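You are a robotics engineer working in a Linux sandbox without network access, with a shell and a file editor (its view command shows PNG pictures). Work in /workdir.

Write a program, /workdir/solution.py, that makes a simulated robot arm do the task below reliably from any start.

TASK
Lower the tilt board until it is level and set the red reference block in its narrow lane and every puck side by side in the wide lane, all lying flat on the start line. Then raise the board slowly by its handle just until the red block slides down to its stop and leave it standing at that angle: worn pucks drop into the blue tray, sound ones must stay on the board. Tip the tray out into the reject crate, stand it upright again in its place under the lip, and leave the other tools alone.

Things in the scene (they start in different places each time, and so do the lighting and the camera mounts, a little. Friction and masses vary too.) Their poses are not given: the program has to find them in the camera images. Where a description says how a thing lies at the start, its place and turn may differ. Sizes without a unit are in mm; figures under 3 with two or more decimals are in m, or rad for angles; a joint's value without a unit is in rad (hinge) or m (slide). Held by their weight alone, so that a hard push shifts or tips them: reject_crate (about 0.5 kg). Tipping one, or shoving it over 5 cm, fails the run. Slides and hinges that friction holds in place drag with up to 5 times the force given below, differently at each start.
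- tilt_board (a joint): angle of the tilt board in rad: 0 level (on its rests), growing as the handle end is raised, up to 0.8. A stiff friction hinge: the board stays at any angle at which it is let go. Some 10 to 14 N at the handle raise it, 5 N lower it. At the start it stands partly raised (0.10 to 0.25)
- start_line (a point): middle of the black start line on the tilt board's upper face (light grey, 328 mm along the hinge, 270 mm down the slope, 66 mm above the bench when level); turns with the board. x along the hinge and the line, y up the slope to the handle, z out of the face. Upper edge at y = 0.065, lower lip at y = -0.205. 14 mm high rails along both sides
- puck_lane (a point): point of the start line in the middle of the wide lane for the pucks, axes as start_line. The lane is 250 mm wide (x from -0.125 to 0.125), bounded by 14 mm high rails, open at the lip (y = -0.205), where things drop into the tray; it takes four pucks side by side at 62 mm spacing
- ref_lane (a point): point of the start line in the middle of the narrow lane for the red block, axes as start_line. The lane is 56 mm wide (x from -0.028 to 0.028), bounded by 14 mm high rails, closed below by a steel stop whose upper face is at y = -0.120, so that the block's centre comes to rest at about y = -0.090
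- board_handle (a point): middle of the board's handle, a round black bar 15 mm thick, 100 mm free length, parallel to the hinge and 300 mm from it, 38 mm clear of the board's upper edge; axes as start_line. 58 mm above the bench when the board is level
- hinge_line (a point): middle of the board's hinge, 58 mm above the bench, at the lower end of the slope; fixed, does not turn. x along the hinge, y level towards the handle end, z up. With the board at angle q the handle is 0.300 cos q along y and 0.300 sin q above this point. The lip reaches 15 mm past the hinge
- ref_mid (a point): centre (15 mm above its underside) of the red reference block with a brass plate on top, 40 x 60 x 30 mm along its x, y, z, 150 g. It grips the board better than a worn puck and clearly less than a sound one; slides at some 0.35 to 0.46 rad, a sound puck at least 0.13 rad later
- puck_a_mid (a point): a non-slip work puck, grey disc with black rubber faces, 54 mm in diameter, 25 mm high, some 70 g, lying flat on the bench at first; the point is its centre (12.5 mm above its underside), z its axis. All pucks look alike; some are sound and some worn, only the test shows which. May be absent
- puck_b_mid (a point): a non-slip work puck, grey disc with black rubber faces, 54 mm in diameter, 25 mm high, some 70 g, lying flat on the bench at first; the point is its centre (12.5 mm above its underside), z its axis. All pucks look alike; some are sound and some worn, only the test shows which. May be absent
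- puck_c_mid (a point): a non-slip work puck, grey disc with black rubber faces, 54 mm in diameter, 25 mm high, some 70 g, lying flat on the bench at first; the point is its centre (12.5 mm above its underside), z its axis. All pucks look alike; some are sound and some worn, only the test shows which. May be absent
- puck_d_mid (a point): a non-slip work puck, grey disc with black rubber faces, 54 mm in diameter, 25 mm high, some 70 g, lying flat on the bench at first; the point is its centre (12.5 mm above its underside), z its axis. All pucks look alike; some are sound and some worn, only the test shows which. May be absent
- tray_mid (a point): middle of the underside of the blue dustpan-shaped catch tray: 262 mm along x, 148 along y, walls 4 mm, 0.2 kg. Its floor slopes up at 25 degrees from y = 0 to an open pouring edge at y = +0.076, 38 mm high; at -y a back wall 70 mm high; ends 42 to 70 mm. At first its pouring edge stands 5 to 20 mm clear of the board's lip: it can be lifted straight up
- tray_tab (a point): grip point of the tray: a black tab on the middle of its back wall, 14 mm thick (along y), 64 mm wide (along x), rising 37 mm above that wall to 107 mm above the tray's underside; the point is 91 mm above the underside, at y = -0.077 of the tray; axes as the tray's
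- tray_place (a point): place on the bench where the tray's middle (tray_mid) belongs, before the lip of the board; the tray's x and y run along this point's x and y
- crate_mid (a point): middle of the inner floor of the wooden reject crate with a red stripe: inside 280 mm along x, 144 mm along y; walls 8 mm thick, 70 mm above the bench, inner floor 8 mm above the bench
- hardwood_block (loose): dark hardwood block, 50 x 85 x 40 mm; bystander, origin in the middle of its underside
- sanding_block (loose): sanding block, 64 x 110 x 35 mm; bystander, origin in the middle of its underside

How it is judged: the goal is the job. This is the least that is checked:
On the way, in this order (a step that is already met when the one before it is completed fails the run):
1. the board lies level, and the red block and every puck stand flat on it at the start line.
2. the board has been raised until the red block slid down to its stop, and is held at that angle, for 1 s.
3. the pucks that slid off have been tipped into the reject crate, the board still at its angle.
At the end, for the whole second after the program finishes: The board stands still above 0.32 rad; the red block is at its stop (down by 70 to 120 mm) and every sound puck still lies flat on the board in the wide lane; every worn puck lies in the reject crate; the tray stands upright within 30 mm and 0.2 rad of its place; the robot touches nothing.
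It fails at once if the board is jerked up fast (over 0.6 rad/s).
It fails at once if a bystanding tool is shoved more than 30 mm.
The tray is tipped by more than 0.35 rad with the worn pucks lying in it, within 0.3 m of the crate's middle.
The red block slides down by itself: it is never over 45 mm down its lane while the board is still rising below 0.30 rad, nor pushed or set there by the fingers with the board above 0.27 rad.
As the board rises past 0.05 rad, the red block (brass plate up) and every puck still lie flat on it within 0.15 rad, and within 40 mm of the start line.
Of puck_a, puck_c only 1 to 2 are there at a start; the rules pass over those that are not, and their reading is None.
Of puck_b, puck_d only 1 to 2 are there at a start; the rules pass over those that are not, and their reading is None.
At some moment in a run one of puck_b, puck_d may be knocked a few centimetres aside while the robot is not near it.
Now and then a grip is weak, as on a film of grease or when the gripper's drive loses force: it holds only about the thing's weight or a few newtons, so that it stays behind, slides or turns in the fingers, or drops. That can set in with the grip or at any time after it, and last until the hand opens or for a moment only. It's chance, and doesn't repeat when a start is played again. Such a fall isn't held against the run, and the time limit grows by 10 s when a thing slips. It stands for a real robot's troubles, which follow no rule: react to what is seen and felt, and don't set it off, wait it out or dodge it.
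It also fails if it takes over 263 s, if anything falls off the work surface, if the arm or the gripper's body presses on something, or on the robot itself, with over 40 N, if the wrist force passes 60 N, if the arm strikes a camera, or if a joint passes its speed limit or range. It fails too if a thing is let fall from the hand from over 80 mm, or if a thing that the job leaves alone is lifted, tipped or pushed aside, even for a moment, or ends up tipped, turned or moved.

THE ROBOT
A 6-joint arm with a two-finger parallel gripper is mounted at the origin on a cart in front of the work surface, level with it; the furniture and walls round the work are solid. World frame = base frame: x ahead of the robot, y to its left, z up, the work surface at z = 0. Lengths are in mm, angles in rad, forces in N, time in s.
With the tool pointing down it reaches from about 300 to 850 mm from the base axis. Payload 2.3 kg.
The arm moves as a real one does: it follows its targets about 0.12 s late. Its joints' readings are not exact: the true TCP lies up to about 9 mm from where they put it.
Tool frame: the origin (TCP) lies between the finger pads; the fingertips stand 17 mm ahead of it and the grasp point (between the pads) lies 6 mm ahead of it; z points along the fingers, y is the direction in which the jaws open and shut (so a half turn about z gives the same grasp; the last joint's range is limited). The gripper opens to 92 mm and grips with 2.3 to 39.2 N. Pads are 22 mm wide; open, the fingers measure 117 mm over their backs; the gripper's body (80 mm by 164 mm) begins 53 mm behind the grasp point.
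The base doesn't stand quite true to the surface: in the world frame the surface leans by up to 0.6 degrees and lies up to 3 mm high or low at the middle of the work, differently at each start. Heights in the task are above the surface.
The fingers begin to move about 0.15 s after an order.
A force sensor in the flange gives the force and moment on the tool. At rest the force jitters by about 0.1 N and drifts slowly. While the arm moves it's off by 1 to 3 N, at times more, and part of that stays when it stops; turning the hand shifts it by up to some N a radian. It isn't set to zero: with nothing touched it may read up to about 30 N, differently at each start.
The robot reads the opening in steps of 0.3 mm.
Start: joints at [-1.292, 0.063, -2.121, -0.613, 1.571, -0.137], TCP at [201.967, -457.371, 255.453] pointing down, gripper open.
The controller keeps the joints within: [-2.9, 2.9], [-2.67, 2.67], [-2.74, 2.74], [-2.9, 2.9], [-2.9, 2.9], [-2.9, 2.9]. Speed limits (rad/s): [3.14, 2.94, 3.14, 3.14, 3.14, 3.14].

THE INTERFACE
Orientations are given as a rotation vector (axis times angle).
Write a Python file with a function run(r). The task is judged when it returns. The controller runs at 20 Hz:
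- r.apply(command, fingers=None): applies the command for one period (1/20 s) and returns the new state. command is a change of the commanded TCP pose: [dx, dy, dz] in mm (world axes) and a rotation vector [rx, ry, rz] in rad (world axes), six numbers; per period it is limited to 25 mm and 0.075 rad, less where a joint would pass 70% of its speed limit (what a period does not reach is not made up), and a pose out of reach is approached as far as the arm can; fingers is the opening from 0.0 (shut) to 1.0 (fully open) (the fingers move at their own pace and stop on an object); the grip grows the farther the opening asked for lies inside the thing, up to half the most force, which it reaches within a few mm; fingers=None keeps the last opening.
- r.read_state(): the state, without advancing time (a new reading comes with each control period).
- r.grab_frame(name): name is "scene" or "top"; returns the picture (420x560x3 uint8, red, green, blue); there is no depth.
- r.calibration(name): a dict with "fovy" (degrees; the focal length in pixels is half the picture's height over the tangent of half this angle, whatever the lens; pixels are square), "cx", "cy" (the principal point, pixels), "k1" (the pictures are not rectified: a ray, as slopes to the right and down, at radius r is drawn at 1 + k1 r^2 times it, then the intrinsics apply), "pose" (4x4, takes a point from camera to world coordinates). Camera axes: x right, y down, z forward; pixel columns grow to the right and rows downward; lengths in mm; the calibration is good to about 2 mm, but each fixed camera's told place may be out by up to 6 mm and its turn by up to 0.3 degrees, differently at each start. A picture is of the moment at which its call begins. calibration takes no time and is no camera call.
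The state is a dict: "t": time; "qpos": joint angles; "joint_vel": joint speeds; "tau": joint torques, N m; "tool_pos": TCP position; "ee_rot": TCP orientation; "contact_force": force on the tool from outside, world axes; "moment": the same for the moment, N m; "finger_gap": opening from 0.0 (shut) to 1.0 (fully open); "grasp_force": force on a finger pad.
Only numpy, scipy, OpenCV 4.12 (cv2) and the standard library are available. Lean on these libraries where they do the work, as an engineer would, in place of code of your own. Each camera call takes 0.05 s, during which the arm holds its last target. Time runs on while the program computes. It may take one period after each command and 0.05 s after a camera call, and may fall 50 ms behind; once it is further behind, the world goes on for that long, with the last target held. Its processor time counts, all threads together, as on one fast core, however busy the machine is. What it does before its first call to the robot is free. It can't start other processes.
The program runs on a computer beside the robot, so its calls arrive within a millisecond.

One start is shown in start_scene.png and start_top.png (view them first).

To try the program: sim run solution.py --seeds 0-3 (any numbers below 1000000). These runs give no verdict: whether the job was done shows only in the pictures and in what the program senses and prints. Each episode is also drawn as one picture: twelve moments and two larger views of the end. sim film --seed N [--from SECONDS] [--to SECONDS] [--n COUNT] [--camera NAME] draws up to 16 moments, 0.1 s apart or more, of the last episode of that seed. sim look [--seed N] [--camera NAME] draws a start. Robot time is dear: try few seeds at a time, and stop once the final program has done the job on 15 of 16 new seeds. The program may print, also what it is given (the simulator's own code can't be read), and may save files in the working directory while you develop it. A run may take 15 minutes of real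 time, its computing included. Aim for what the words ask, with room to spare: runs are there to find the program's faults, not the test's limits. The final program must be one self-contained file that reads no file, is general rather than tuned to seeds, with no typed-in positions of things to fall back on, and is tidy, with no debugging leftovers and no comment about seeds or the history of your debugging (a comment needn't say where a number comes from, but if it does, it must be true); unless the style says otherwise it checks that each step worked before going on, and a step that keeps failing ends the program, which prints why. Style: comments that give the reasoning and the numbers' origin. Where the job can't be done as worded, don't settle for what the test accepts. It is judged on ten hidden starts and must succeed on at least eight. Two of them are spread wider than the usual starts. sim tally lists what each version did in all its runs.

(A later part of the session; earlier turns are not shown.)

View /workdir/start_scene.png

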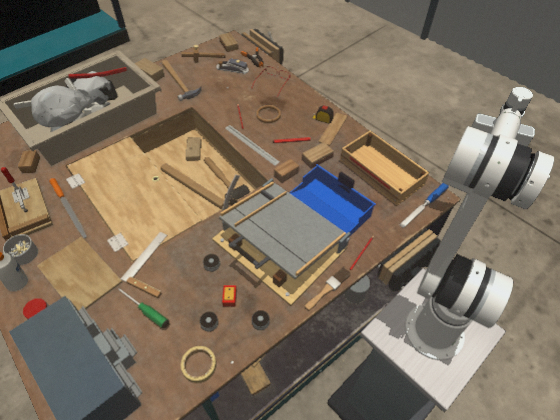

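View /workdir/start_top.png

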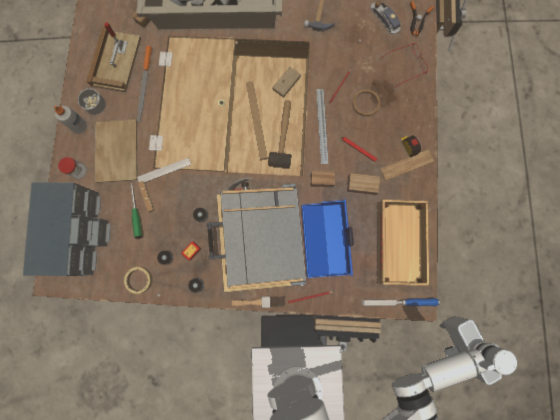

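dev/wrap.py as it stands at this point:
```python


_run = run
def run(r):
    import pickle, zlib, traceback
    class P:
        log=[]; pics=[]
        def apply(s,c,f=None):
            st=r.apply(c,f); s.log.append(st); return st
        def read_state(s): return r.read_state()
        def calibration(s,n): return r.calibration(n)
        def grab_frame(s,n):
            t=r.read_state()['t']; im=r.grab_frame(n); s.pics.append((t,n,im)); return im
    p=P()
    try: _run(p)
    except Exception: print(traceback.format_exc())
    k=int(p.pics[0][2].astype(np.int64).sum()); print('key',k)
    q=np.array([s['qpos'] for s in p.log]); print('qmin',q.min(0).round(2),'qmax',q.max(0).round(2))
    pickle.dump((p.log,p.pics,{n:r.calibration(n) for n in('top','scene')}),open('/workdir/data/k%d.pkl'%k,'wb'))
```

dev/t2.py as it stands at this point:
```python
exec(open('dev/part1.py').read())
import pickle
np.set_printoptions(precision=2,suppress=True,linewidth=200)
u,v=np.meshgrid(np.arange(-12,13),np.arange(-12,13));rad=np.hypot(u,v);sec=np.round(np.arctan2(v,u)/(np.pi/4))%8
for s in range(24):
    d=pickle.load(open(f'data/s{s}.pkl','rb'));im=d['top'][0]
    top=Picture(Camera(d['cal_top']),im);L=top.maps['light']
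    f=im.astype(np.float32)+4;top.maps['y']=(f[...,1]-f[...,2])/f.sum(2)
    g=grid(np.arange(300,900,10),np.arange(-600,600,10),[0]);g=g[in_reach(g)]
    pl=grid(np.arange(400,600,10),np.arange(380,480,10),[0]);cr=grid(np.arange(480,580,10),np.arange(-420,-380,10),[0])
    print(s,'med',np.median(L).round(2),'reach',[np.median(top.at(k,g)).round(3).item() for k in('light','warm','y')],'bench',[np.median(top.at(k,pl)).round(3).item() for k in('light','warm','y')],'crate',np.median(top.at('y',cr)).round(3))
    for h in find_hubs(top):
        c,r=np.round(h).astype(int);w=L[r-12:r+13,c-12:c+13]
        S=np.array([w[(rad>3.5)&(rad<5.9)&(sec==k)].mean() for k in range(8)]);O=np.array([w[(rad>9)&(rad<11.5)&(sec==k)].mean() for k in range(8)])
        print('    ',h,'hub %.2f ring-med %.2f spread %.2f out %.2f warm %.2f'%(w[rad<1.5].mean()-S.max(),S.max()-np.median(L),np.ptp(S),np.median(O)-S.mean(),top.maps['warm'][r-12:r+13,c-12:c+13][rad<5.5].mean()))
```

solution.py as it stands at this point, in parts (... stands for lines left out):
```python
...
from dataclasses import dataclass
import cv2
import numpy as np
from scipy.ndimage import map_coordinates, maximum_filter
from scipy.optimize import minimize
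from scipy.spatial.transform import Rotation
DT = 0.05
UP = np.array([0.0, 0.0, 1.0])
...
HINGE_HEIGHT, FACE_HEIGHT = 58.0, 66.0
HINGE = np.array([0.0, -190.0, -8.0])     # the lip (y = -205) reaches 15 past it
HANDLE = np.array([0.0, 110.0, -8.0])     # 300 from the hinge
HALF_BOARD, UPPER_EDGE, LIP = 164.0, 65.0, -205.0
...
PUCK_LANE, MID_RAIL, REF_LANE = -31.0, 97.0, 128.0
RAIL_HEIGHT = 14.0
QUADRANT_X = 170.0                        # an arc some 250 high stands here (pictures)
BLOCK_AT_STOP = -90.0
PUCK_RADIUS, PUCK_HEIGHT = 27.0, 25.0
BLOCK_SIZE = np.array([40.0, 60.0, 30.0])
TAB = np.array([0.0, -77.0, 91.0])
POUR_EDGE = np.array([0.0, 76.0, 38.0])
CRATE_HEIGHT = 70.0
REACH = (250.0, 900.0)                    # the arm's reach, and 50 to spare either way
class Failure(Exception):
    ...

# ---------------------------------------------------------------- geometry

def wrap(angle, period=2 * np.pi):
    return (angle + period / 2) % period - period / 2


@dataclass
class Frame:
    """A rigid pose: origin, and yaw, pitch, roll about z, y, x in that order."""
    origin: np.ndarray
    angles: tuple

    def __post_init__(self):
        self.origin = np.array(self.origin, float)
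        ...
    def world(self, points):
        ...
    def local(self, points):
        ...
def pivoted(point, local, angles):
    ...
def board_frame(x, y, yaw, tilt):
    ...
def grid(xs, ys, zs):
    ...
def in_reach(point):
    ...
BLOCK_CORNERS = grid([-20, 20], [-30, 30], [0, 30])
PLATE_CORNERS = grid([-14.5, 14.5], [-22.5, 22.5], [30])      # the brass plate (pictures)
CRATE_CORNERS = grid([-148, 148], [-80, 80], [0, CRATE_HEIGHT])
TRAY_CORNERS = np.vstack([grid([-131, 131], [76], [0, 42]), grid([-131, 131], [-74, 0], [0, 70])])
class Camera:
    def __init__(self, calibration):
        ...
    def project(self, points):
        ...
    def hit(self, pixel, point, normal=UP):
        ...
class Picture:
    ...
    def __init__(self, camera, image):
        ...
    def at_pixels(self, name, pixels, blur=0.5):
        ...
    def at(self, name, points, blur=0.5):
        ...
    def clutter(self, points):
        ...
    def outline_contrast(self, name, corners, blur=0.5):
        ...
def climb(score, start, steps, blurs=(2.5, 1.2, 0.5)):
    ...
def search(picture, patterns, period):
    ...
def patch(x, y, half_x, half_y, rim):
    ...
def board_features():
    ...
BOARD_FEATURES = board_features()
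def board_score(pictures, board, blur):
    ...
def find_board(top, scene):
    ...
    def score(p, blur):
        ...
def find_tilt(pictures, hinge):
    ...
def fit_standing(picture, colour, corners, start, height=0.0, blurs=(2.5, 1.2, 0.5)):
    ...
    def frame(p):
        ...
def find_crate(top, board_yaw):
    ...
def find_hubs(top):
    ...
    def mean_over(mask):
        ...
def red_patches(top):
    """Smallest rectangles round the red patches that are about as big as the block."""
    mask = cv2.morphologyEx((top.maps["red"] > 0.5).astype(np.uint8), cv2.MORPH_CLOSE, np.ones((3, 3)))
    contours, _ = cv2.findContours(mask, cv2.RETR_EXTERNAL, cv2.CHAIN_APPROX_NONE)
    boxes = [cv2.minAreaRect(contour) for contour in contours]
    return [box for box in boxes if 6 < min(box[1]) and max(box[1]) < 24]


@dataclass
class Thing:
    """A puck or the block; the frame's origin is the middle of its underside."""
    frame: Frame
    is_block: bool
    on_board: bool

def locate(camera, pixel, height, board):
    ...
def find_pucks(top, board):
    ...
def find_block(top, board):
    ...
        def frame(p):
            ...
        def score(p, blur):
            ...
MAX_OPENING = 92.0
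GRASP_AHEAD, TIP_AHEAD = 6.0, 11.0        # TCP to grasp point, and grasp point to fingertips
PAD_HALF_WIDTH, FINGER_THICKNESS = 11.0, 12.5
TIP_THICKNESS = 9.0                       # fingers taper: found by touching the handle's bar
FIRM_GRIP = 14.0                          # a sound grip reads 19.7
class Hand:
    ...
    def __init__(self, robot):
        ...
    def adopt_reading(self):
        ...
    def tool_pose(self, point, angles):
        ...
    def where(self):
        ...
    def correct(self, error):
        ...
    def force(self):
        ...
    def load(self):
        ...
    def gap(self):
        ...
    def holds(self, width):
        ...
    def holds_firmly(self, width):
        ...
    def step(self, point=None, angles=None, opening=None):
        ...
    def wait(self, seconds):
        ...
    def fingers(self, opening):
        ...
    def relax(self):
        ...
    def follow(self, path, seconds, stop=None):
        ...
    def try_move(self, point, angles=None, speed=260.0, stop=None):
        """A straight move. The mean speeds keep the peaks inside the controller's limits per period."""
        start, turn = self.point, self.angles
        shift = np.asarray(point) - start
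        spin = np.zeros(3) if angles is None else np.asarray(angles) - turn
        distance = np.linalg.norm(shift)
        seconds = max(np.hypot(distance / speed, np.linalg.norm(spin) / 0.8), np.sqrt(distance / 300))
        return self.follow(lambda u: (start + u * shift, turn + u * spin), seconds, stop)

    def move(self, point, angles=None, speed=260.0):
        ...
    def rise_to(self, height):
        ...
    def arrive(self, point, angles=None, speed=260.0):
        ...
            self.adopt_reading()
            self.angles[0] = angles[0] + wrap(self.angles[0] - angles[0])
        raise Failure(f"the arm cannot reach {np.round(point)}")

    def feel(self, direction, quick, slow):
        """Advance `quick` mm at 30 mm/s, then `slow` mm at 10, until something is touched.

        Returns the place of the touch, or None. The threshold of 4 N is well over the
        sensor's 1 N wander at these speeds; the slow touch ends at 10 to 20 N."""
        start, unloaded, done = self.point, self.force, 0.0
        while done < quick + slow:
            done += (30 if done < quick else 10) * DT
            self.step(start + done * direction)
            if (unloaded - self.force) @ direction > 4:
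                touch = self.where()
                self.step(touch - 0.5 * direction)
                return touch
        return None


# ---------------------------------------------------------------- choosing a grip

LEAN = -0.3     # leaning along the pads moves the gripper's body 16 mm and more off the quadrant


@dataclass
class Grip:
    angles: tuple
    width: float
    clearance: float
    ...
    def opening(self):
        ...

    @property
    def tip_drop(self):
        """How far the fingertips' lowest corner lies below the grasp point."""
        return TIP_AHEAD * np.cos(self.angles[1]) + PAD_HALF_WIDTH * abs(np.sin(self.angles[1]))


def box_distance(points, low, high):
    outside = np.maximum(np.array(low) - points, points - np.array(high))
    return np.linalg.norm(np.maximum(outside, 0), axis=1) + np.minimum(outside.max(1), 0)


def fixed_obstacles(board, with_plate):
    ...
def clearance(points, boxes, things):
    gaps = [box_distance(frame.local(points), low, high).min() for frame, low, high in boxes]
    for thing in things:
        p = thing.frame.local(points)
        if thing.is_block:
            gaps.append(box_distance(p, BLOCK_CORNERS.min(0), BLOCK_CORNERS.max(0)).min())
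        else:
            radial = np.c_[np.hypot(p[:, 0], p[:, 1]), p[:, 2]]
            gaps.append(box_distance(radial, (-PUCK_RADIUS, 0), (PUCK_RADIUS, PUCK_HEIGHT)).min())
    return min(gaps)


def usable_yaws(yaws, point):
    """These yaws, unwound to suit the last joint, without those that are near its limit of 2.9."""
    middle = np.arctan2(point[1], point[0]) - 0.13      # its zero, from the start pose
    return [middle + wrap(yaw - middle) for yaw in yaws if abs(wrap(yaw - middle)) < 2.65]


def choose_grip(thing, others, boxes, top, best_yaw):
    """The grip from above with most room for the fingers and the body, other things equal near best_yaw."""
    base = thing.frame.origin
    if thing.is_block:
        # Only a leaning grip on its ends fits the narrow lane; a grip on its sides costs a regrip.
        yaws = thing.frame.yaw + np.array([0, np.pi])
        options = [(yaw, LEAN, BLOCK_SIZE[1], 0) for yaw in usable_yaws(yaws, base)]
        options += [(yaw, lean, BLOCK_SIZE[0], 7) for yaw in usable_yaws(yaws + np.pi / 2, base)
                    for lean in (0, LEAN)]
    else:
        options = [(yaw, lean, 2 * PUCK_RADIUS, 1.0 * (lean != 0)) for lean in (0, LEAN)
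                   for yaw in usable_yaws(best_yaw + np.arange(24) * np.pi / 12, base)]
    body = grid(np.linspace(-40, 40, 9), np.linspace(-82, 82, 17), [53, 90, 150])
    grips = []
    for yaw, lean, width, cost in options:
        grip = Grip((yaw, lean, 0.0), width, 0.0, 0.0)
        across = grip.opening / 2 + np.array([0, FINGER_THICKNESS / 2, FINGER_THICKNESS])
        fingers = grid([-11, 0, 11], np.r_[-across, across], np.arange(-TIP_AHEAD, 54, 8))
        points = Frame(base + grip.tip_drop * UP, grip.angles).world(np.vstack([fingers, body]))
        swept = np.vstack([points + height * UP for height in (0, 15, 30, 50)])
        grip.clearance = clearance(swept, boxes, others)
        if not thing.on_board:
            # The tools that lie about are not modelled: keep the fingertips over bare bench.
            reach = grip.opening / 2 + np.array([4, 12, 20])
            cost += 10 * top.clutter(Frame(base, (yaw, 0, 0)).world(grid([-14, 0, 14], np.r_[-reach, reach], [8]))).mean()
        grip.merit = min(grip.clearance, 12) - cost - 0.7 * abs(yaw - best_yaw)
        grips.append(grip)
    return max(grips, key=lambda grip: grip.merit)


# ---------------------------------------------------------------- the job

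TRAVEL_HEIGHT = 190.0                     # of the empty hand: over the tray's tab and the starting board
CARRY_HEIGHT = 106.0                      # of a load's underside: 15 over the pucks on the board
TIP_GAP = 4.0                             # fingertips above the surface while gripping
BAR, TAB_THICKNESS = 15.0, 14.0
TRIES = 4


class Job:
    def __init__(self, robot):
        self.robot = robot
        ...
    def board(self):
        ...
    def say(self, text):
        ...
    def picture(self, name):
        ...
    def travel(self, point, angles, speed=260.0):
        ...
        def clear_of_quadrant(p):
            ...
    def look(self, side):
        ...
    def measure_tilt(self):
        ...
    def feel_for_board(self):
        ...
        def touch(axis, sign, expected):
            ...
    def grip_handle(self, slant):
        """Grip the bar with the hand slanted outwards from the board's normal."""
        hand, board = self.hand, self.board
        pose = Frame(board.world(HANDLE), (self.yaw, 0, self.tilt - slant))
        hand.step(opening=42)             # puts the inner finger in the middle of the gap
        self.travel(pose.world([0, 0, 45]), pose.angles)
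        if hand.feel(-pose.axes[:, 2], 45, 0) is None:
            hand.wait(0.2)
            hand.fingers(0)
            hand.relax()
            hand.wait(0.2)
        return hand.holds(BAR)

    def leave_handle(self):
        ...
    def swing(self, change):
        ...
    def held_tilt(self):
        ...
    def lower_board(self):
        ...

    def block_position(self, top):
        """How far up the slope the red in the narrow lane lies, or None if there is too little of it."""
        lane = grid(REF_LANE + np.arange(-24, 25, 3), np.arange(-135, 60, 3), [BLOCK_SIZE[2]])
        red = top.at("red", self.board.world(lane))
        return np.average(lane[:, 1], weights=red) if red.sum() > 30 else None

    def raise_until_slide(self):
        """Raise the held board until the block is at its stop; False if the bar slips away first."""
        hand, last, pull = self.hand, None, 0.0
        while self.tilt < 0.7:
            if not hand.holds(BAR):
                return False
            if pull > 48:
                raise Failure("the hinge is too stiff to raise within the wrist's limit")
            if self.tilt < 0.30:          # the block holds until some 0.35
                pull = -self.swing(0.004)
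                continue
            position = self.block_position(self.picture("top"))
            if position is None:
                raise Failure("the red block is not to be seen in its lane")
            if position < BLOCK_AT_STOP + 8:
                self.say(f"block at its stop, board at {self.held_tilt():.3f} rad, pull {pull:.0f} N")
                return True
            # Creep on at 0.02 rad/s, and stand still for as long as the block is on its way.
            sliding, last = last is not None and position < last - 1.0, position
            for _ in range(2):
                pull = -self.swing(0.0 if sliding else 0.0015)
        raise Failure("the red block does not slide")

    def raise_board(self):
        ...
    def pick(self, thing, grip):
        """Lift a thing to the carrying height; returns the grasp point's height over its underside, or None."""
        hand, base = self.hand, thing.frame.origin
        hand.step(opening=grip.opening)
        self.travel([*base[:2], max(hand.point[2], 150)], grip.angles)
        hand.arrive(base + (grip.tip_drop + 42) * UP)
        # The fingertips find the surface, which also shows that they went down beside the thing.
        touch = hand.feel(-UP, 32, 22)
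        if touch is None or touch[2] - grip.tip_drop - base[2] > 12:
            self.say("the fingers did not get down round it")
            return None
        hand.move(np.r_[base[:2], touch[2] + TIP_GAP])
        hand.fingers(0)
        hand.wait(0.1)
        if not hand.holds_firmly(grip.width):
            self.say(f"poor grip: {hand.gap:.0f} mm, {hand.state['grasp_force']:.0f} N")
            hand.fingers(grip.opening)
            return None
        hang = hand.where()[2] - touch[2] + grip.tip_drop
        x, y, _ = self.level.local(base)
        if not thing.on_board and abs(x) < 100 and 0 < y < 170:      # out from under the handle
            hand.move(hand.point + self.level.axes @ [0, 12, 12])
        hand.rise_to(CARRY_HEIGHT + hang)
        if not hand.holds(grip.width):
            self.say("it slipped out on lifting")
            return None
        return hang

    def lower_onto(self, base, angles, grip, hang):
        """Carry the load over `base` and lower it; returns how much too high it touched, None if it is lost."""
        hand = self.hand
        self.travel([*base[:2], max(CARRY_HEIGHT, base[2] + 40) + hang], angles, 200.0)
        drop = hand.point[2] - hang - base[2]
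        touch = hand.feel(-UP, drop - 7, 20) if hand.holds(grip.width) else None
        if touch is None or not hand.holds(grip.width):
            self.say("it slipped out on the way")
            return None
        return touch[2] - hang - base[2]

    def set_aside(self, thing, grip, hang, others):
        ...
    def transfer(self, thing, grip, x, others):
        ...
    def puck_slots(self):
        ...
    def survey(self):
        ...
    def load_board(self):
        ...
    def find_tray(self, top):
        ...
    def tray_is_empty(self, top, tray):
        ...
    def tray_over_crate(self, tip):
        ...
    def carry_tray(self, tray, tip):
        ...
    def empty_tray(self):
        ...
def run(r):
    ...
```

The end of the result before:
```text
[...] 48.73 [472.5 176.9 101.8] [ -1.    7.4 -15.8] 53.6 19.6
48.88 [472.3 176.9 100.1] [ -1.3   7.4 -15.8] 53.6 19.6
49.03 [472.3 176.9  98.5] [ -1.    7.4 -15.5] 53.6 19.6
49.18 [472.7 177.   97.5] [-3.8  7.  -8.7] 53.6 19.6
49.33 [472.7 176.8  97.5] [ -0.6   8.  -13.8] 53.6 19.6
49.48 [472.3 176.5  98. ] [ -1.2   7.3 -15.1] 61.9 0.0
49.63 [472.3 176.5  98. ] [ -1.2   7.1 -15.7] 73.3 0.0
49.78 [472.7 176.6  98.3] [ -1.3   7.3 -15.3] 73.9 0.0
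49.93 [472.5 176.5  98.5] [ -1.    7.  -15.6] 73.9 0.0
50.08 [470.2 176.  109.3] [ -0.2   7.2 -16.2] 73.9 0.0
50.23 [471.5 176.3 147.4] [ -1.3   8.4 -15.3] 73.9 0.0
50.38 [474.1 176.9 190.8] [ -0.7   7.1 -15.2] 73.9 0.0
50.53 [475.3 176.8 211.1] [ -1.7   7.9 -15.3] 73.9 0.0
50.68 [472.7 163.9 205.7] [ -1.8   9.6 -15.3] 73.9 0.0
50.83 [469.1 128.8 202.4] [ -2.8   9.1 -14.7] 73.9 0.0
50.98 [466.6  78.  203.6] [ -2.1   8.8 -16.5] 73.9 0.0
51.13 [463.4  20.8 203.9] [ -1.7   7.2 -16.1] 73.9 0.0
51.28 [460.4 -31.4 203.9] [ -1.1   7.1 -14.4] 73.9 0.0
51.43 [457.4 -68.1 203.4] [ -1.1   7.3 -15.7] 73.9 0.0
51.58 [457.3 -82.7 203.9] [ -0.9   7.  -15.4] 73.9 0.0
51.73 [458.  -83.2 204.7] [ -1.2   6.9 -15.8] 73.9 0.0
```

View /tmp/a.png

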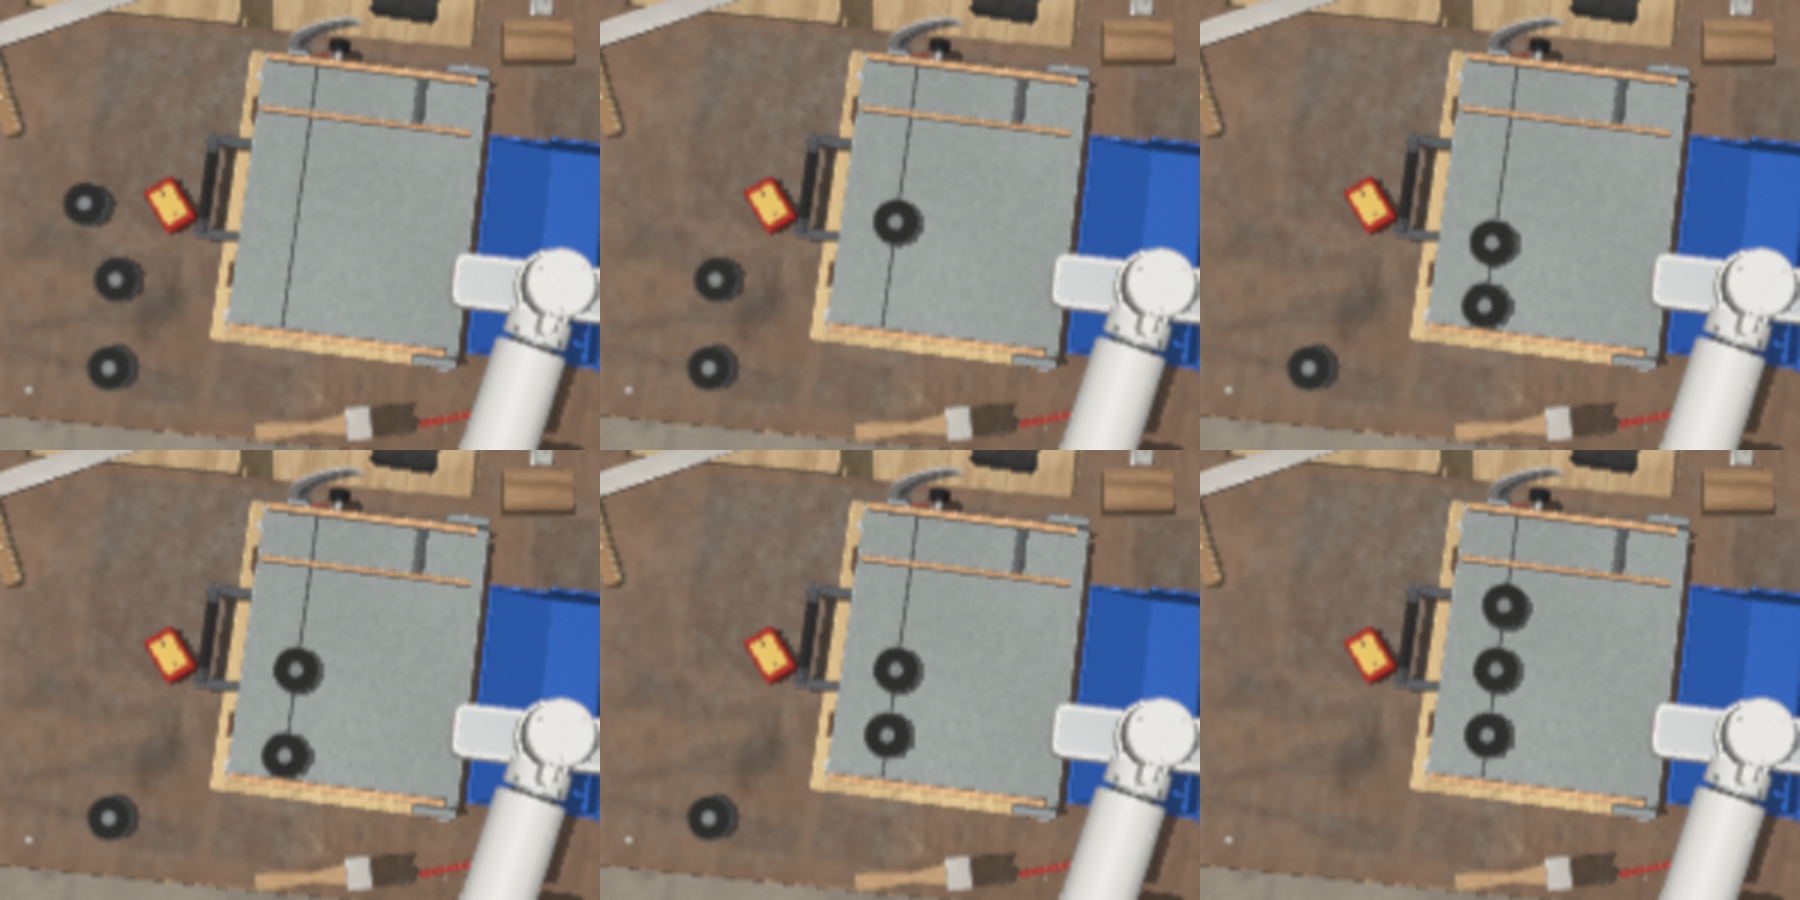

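```bash
cd /workdir; python3 - <<'E'
s=open('dev/part2.py').read()
a=s.index('@dataclass\nclass Grip');b=s.index('def box_distance')
s=s[:a]+'''TIP_GAP = 4.0   # fingertips above the surface while gripping
HIGH_GAP = 12.0  # the same where the gripper's body must stay over the handle


@dataclass
class Grip:
    angles: tuple
    width: float
    tight: bool = False                   # jaws opened less, fingertips not lowered to the surface
    shift: float = 0.0                    # off centre, along the pads
    cost: float = 0.0                     # in mm of clearance that it is worth giving up to avoid this grip
    clearance: float = 0.0

    @property
    def opening(self):
        return self.width + (13 if self.tight else 20)      # after the touches the error is 1 to 3 mm

    @property
    def tip_drop(self):
        """How far the fingertips' lowest corner lies below the grasp point."""
        return TIP_AHEAD * np.cos(self.angles[1]) + PAD_HALF_WIDTH * abs(np.sin(self.angles[1]))

    @property
    def merit(self):
        return min(self.clearance, 12) - self.cost

    def lowest(self, base):
        """The grasp point's lowest place when gripping a thing that stands at `base`."""
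        return Frame(base, (self.angles[0], 0, 0)).world([self.shift, 0, self.tip_drop + HIGH_GAP * self.tight])


'''+s[b:]
s=s.replace("QUADRANT\n\n\nTIP","x").replace("off the quadrant\n\n\nTIP_GAP","off the quadrant\nTIP_GAP")
s=s.replace("TIP_GAP = 4.0                             # fingertips above the surface while gripping\n","")
a=s.index('    if thing.is_block:\n        # Only');b=s.index('# ---------------------------------------------------------------- the job')
s=s[:a]+'''    if thing.is_block:
        # Only a leaning grip on its ends fits the narrow lane; a grip on its sides costs a regrip.
        yaws = thing.frame.yaw + np.array([0, np.pi])
        grips = [Grip((yaw, LEAN, 0), BLOCK_SIZE[1], tight) for yaw in usable_yaws(yaws, base) for tight in (False, True)]
        grips += [Grip((yaw, lean, 0), BLOCK_SIZE[0], tight, shift, 6 + abs(shift) / 10)
                  for yaw in usable_yaws(yaws + np.pi / 2, base) for lean in (0, LEAN)
                  for tight in (False, True) for shift in (0, -15, 15)]
    else:
        grips = [Grip((yaw, lean, 0), 2 * PUCK_RADIUS, tight, cost=3 * abs(lean))
                 for yaw in usable_yaws(best_yaw + np.arange(24) * np.pi / 12, base)
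                 for lean in (0, LEAN) for tight in (False, True)]
    body = grid(np.linspace(-40, 40, 9), np.linspace(-82, 82, 17), [53, 90, 150])
    for grip in grips:
        across = grip.opening / 2 + np.array([0, FINGER_THICKNESS / 2, FINGER_THICKNESS])
        fingers = grid([-PAD_HALF_WIDTH, 0, PAD_HALF_WIDTH], np.r_[-across, across], np.arange(-TIP_AHEAD, 54, 8))
        points = Frame(grip.lowest(base), grip.angles).world(np.vstack([fingers, body]))
        grip.clearance = clearance(np.vstack([points + height * UP for height in (0, 15, 30, 50)]), boxes, others)
        grip.cost += 3 * grip.tight + 0.7 * abs(grip.angles[0] - best_yaw)
        if not thing.on_board:
            # The tools that lie about are not modelled: keep the fingertips over bare bench.
            reach = grip.opening / 2 + np.array([4, 12, 20])
            under_tips = grid(grip.shift + np.array([-14, 0, 14]), np.r_[-reach, reach], [8])
            grip.cost += 10 * top.clutter(Frame(base, (grip.angles[0], 0, 0)).world(under_tips)).mean()
    # A grip that touches anything comes after all that do not.
    return max(grips, key=lambda grip: (min(grip.clearance, 3), grip.merit))


'''+s[b:]
a=s.index("        hand, base = self.hand, thing.frame.origin");b=s.index("        hand.fingers(0)\n        hand.wait(0.1)\n        if not hand.holds_firmly(grip.width)")
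s=s[:a]+'''        hand, base = self.hand, thing.frame.origin
        lowest = grip.lowest(base)
        hand.step(opening=grip.opening)
        self.travel([*lowest[:2], max(hand.point[2], 150)], grip.angles)
        hand.arrive(np.r_[lowest[:2], base[2] + grip.tip_drop + 42])
        if grip.tight:
            surface = base[2]
            is_down = hand.feel(-UP, 42 - HIGH_GAP, 0) is None
        else:
            # The fingertips find the surface, which also shows that they went down beside the thing.
            touch = hand.feel(-UP, 32, 22)
            surface = np.inf if touch is None else touch[2] - grip.tip_drop
            is_down = surface < base[2] + 10
        if not is_down:
            self.say("the fingers did not get down round it")
            return None
        self.say(f"surface {surface - base[2]:.1f}")
        hand.move(np.r_[lowest[:2], surface + grip.tip_drop + (HIGH_GAP if grip.tight else TIP_GAP)])
'''+s[b:]
s=s.replace("hang = hand.where()[2] - touch[2] + grip.tip_drop","hang = hand.where()[2] - surface")
s=s.replace("        return touch[2] - hang - base[2]","        self.say(f'early {touch[2] - hang - base[2]:.1f}')\n        return touch[2] - hang - base[2]")
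a=s.index('        """How far up the slope the red');b=s.index("    def raise_until_slide")
s=s[:a]+'''        """The block's place along its lane, from the red bands at the ends of its plate; None if unseen."""
        ys = np.arange(-150.0, 80.0)
        lane = grid(REF_LANE + np.arange(-6, 7, 3), ys, [BLOCK_SIZE[2]]).reshape(len(ys), -1, 3)
        red = top.at("red", self.board.world(lane)).mean(1)
        along = np.abs(np.arange(-28, 29))
        band, plate = along > 23, along < 22
        match = np.convolve(red, band / band.sum() - 2 * plate / plate.sum(), "valid")
        return ys[28 + match.argmax()] if match.max() > 0.3 else None

'''+s[b:]
s=s.replace('''            if position < BLOCK_AT_STOP + 8:
''','''            print(round(self.held_tilt(), 3), position, round(pull), end=" | ")
            if position < BLOCK_AT_STOP + 10:
''').replace('''position < last - 1.0, position
            for _ in range(2):
                pull = -self.swing(0.0 if sliding else 0.0015)''','''position < last - 2, position
            for _ in range(4):
                pull = -self.swing(0.0 if sliding else 0.00125)''')
s=s.replace("np.sqrt(distance / 300)","np.sqrt(distance / 200)")
s=s.replace('''            if (unloaded - self.force) @ direction > 4:''','''            if (unloaded - self.force) @ direction > 6:''').replace("threshold of 4 N","threshold of 6 N").replace("sensor's 1 N wander at these speeds","sensor's 1 to 3 N of error in motion")
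open('dev/part2.py','w').write(s)
w=open('dev/wrap.py').read()
w=w.replace("    pickle.dump((p.log,p.pics,","    pics=[(t,n,cv2.imencode('.png',im,[cv2.IMWRITE_PNG_COMPRESSION,1])[1]) for t,n,im in p.pics[:150]]\n    pickle.dump((p.log,pics,")
open('dev/wrap.py','w').write(w)
E
cat > dev/go.sh <<'E'
# usage: go.sh seeds...  (one sim call per argument, side by side)
cd /workdir; cat dev/part1.py dev/part2.py > solution.py; cat solution.py dev/wrap.py > dev/logged.py
for a in "$@"; do sim run dev/logged.py --seeds $a > /tmp/g_$a.txt 2>&1 & done; wait
: > /tmp/g.txt; for a in "$@"; do cat /tmp/g_$a.txt >> /tmp/g.txt; done; sed 's/np.float64//g' /tmp/g.txt | sed -E 's/([0-9]\.[0-9]{3})[0-9]+/\1/g'; cat /tmp/g.txt >> dev/all.txt
python3 - <<'F'
import re,os
for b in re.split(r'(?m)^(?=seed \d+:)',open('/tmp/g.txt').read()):
    m=re.match(r'seed (\d+):.*?key (\d+)',b,re.S)
    if m: os.rename(f'data/k{m[2]}.pkl',f'data/run{m[1]}.pkl')
F
E
cat > dev/t3.py <<'E'
exec(open('dev/part1.py').read()+open('dev/part2.py').read())
import pickle
for s in range(24):
    d=pickle.load(open(f'data/s{s}.pkl','rb'))
    top=Picture(Camera(d['cal_top']),d['top'][0]);sc=Picture(Camera(d['cal_scene']),d['scene'][0])
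    h,q=find_board(top,sc);B=board_frame(*h,q);L=board_frame(*h,0)
    T=[find_block(top,B)]+find_pucks(top,B);o=[]
    for t in T:
        g=choose_grip(t,[x for x in T if x is not t],fixed_obstacles(L,True),top,h[2])
        o.append('y%.1f l%.1f w%d t%d s%d cl%.0f c%.1f'%(*g.angles[:2],g.width,g.tight,g.shift,g.clearance,g.cost))
    print(s,' | '.join(o))
E
python3 dev/t3.py
```

```text
0 y0.6 l0.0 w40 t1 s15 cl9 c11.8 | y-0.1 l0.0 w54 t0 s0 cl23 c0.0 | y-0.1 l0.0 w54 t0 s0 cl23 c0.0 | y-0.1 l0.0 w54 t0 s0 cl55 c0.0
1 y1.1 l-0.3 w60 t0 s0 cl43 c0.8 | y-0.1 l0.0 w54 t0 s0 cl38 c0.0 | y-0.1 l0.0 w54 t0 s0 cl24 c0.0
2 y0.7 l-0.3 w60 t0 s0 cl39 c0.5 | y1.0 l0.0 w54 t0 s0 cl19 c0.7 | y-0.1 l0.0 w54 t0 s0 cl44 c0.0 | y-0.1 l0.0 w54 t0 s0 cl16 c0.0
3 y-1.0 l-0.3 w60 t0 s0 cl54 c0.7 | y0.0 l0.0 w54 t0 s0 cl17 c0.0 | y0.0 l0.0 w54 t0 s0 cl45 c0.0 | y-0.8 l-0.3 w54 t0 s0 cl14 c1.4
4 y-1.9 l-0.3 w60 t0 s0 cl6 c1.3 | y-0.1 l0.0 w54 t0 s0 cl56 c0.0 | y-0.1 l0.0 w54 t0 s0 cl39 c0.0 | y-0.1 l0.0 w54 t0 s0 cl37 c0.0
5 y-0.6 l-0.3 w60 t0 s0 cl28 c0.4 | y-1.6 l0.0 w54 t0 s0 cl14 c1.1 | y-0.1 l0.0 w54 t0 s0 cl16 c0.0 | y-0.1 l0.0 w54 t0 s0 cl40 c0.0 | y-0.1 l0.0 w54 t0 s0 cl54 c0.0
6 y-0.8 l-0.3 w60 t0 s0 cl28 c0.6 | y-1.6 l-0.3 w54 t0 s0 cl15 c2.0 | y0.0 l0.0 w54 t0 s0 cl22 c0.0 | y0.0 l0.0 w54 t0 s0 cl43 c0.0
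7 y-1.5 l-0.3 w60 t0 s0 cl22 c1.0 | y0.4 l0.0 w54 t0 s0 cl19 c0.4 | y0.4 l0.0 w54 t0 s0 cl19 c0.4
8 y0.2 l-0.3 w60 t1 s0 cl12 c3.1 | y0.0 l0.0 w54 t0 s0 cl34 c0.0 | y0.0 l0.0 w54 t0 s0 cl34 c0.0 | y0.0 l0.0 w54 t0 s0 cl14 c0.0 | y0.0 l0.0 w54 t0 s0 cl14 c0.0
9 y-0.8 l-0.3 w60 t0 s0 cl21 c0.7 | y1.7 l0.0 w54 t0 s0 cl16 c1.1 | y0.1 l0.0 w54 t0 s0 cl20 c0.0 | y0.1 l0.0 w54 t0 s0 cl13 c0.0
10 y-0.4 l-0.3 w60 t0 s0 cl21 c0.2 | y-0.9 l-0.3 w54 t0 s0 cl16 c1.4 | y-0.1 l0.0 w54 t0 s0 cl23 c0.0
11 y1.5 l0.0 w40 t0 s0 cl16 c7.1 | y-0.1 l0.0 w54 t0 s0 cl29 c0.0 | y-0.1 l0.0 w54 t0 s0 cl39 c0.0 | y-0.3 l0.0 w54 t0 s0 cl25 c0.2
12 y-0.6 l-0.3 w60 t0 s0 cl117 c0.4 | y1.5 l0.0 w54 t0 s0 cl22 c1.1 | y-0.1 l0.0 w54 t0 s0 cl44 c0.0 | y-0.1 l0.0 w54 t0 s0 cl19 c0.0
13 y-0.3 l-0.3 w60 t0 s0 cl112 c0.2 | y-0.1 l0.0 w54 t0 s0 cl21 c0.0 | y-0.1 l0.0 w54 t0 s0 cl21 c0.0 | y-0.8 l-0.3 w54 t0 s0 cl13 c1.4
14 y0.9 l-0.3 w60 t0 s0 cl34 c0.6 | y0.4 l0.0 w54 t0 s0 cl19 c0.2 | y-1.0 l0.0 w54 t0 s0 cl16 c0.7 | y0.1 l0.0 w54 t0 s0 cl45 c0.0
15 y0.3 l-0.3 w60 t0 s0 cl17 c0.3 | y-0.1 l0.0 w54 t0 s0 cl29 c0.0 | y-0.1 l0.0 w54 t0 s0 cl34 c0.0
16 y1.3 l-0.3 w60 t0 s0 cl27 c0.9 | y-1.1 l0.0 w54 t0 s0 cl14 c0.7 | y-0.0 l0.0 w54 t0 s0 cl37 c0.0 | y-0.0 l0.0 w54 t0 s0 cl40 c0.0 | y0.2 l0.0 w54 t0 s0 cl17 c0.2
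17 y-1.0 l-0.3 w40 t0 s-15 cl11 c8.1 | y-0.1 l0.0 w54 t0 s0 cl39 c0.0 | y-0.1 l0.0 w54 t0 s0 cl31 c0.0
18 y1.1 l-0.3 w60 t0 s0 cl49 c0.8 | y-1.7 l-0.3 w54 t1 s0 cl11 c5.3 | y-0.1 l0.0 w54 t0 s0 cl31 c0.0 | y-0.9 l-0.3 w54 t0 s0 cl12 c1.4 | y-0.1 l0.0 w54 t0 s0 cl28 c0.0
19 y0.4 l-0.3 w60 t0 s0 cl35 c0.3 | y-0.6 l0.0 w54 t0 s0 cl22 c0.4 | y-0.1 l0.0 w54 t0 s0 cl13 c0.0 | y-0.1 l0.0 w54 t0 s0 cl13 c0.0
20 y0.1 l-0.3 w60 t0 s0 cl30 c0.1 | y-1.6 l-0.3 w54 t0 s0 cl22 c2.0 | y0.0 l0.0 w54 t0 s0 cl28 c0.0 | y-0.8 l0.0 w54 t0 s0 cl12 c0.5 | y0.0 l0.0 w54 t0 s0 cl23 c0.0
21 y-1.9 l-0.3 w40 t0 s-15 cl17 c8.7 | y-0.6 l-0.3 w54 t0 s0 cl16 c1.3 | y-0.1 l0.0 w54 t0 s0 cl15 c0.0
22 y-0.3 l-0.3 w60 t0 s0 cl42 c0.2 | y-1.6 l-0.3 w54 t0 s0 cl20 c2.0 | y-0.1 l0.0 w54 t0 s0 cl72 c0.0
23 y0.1 l-0.3 w60 t0 s0 cl57 c0.2 | y-0.1 l0.0 w54 t0 s0 cl27 c0.0 | y-0.1 l0.0 w54 t0 s0 cl27 c0.0
```

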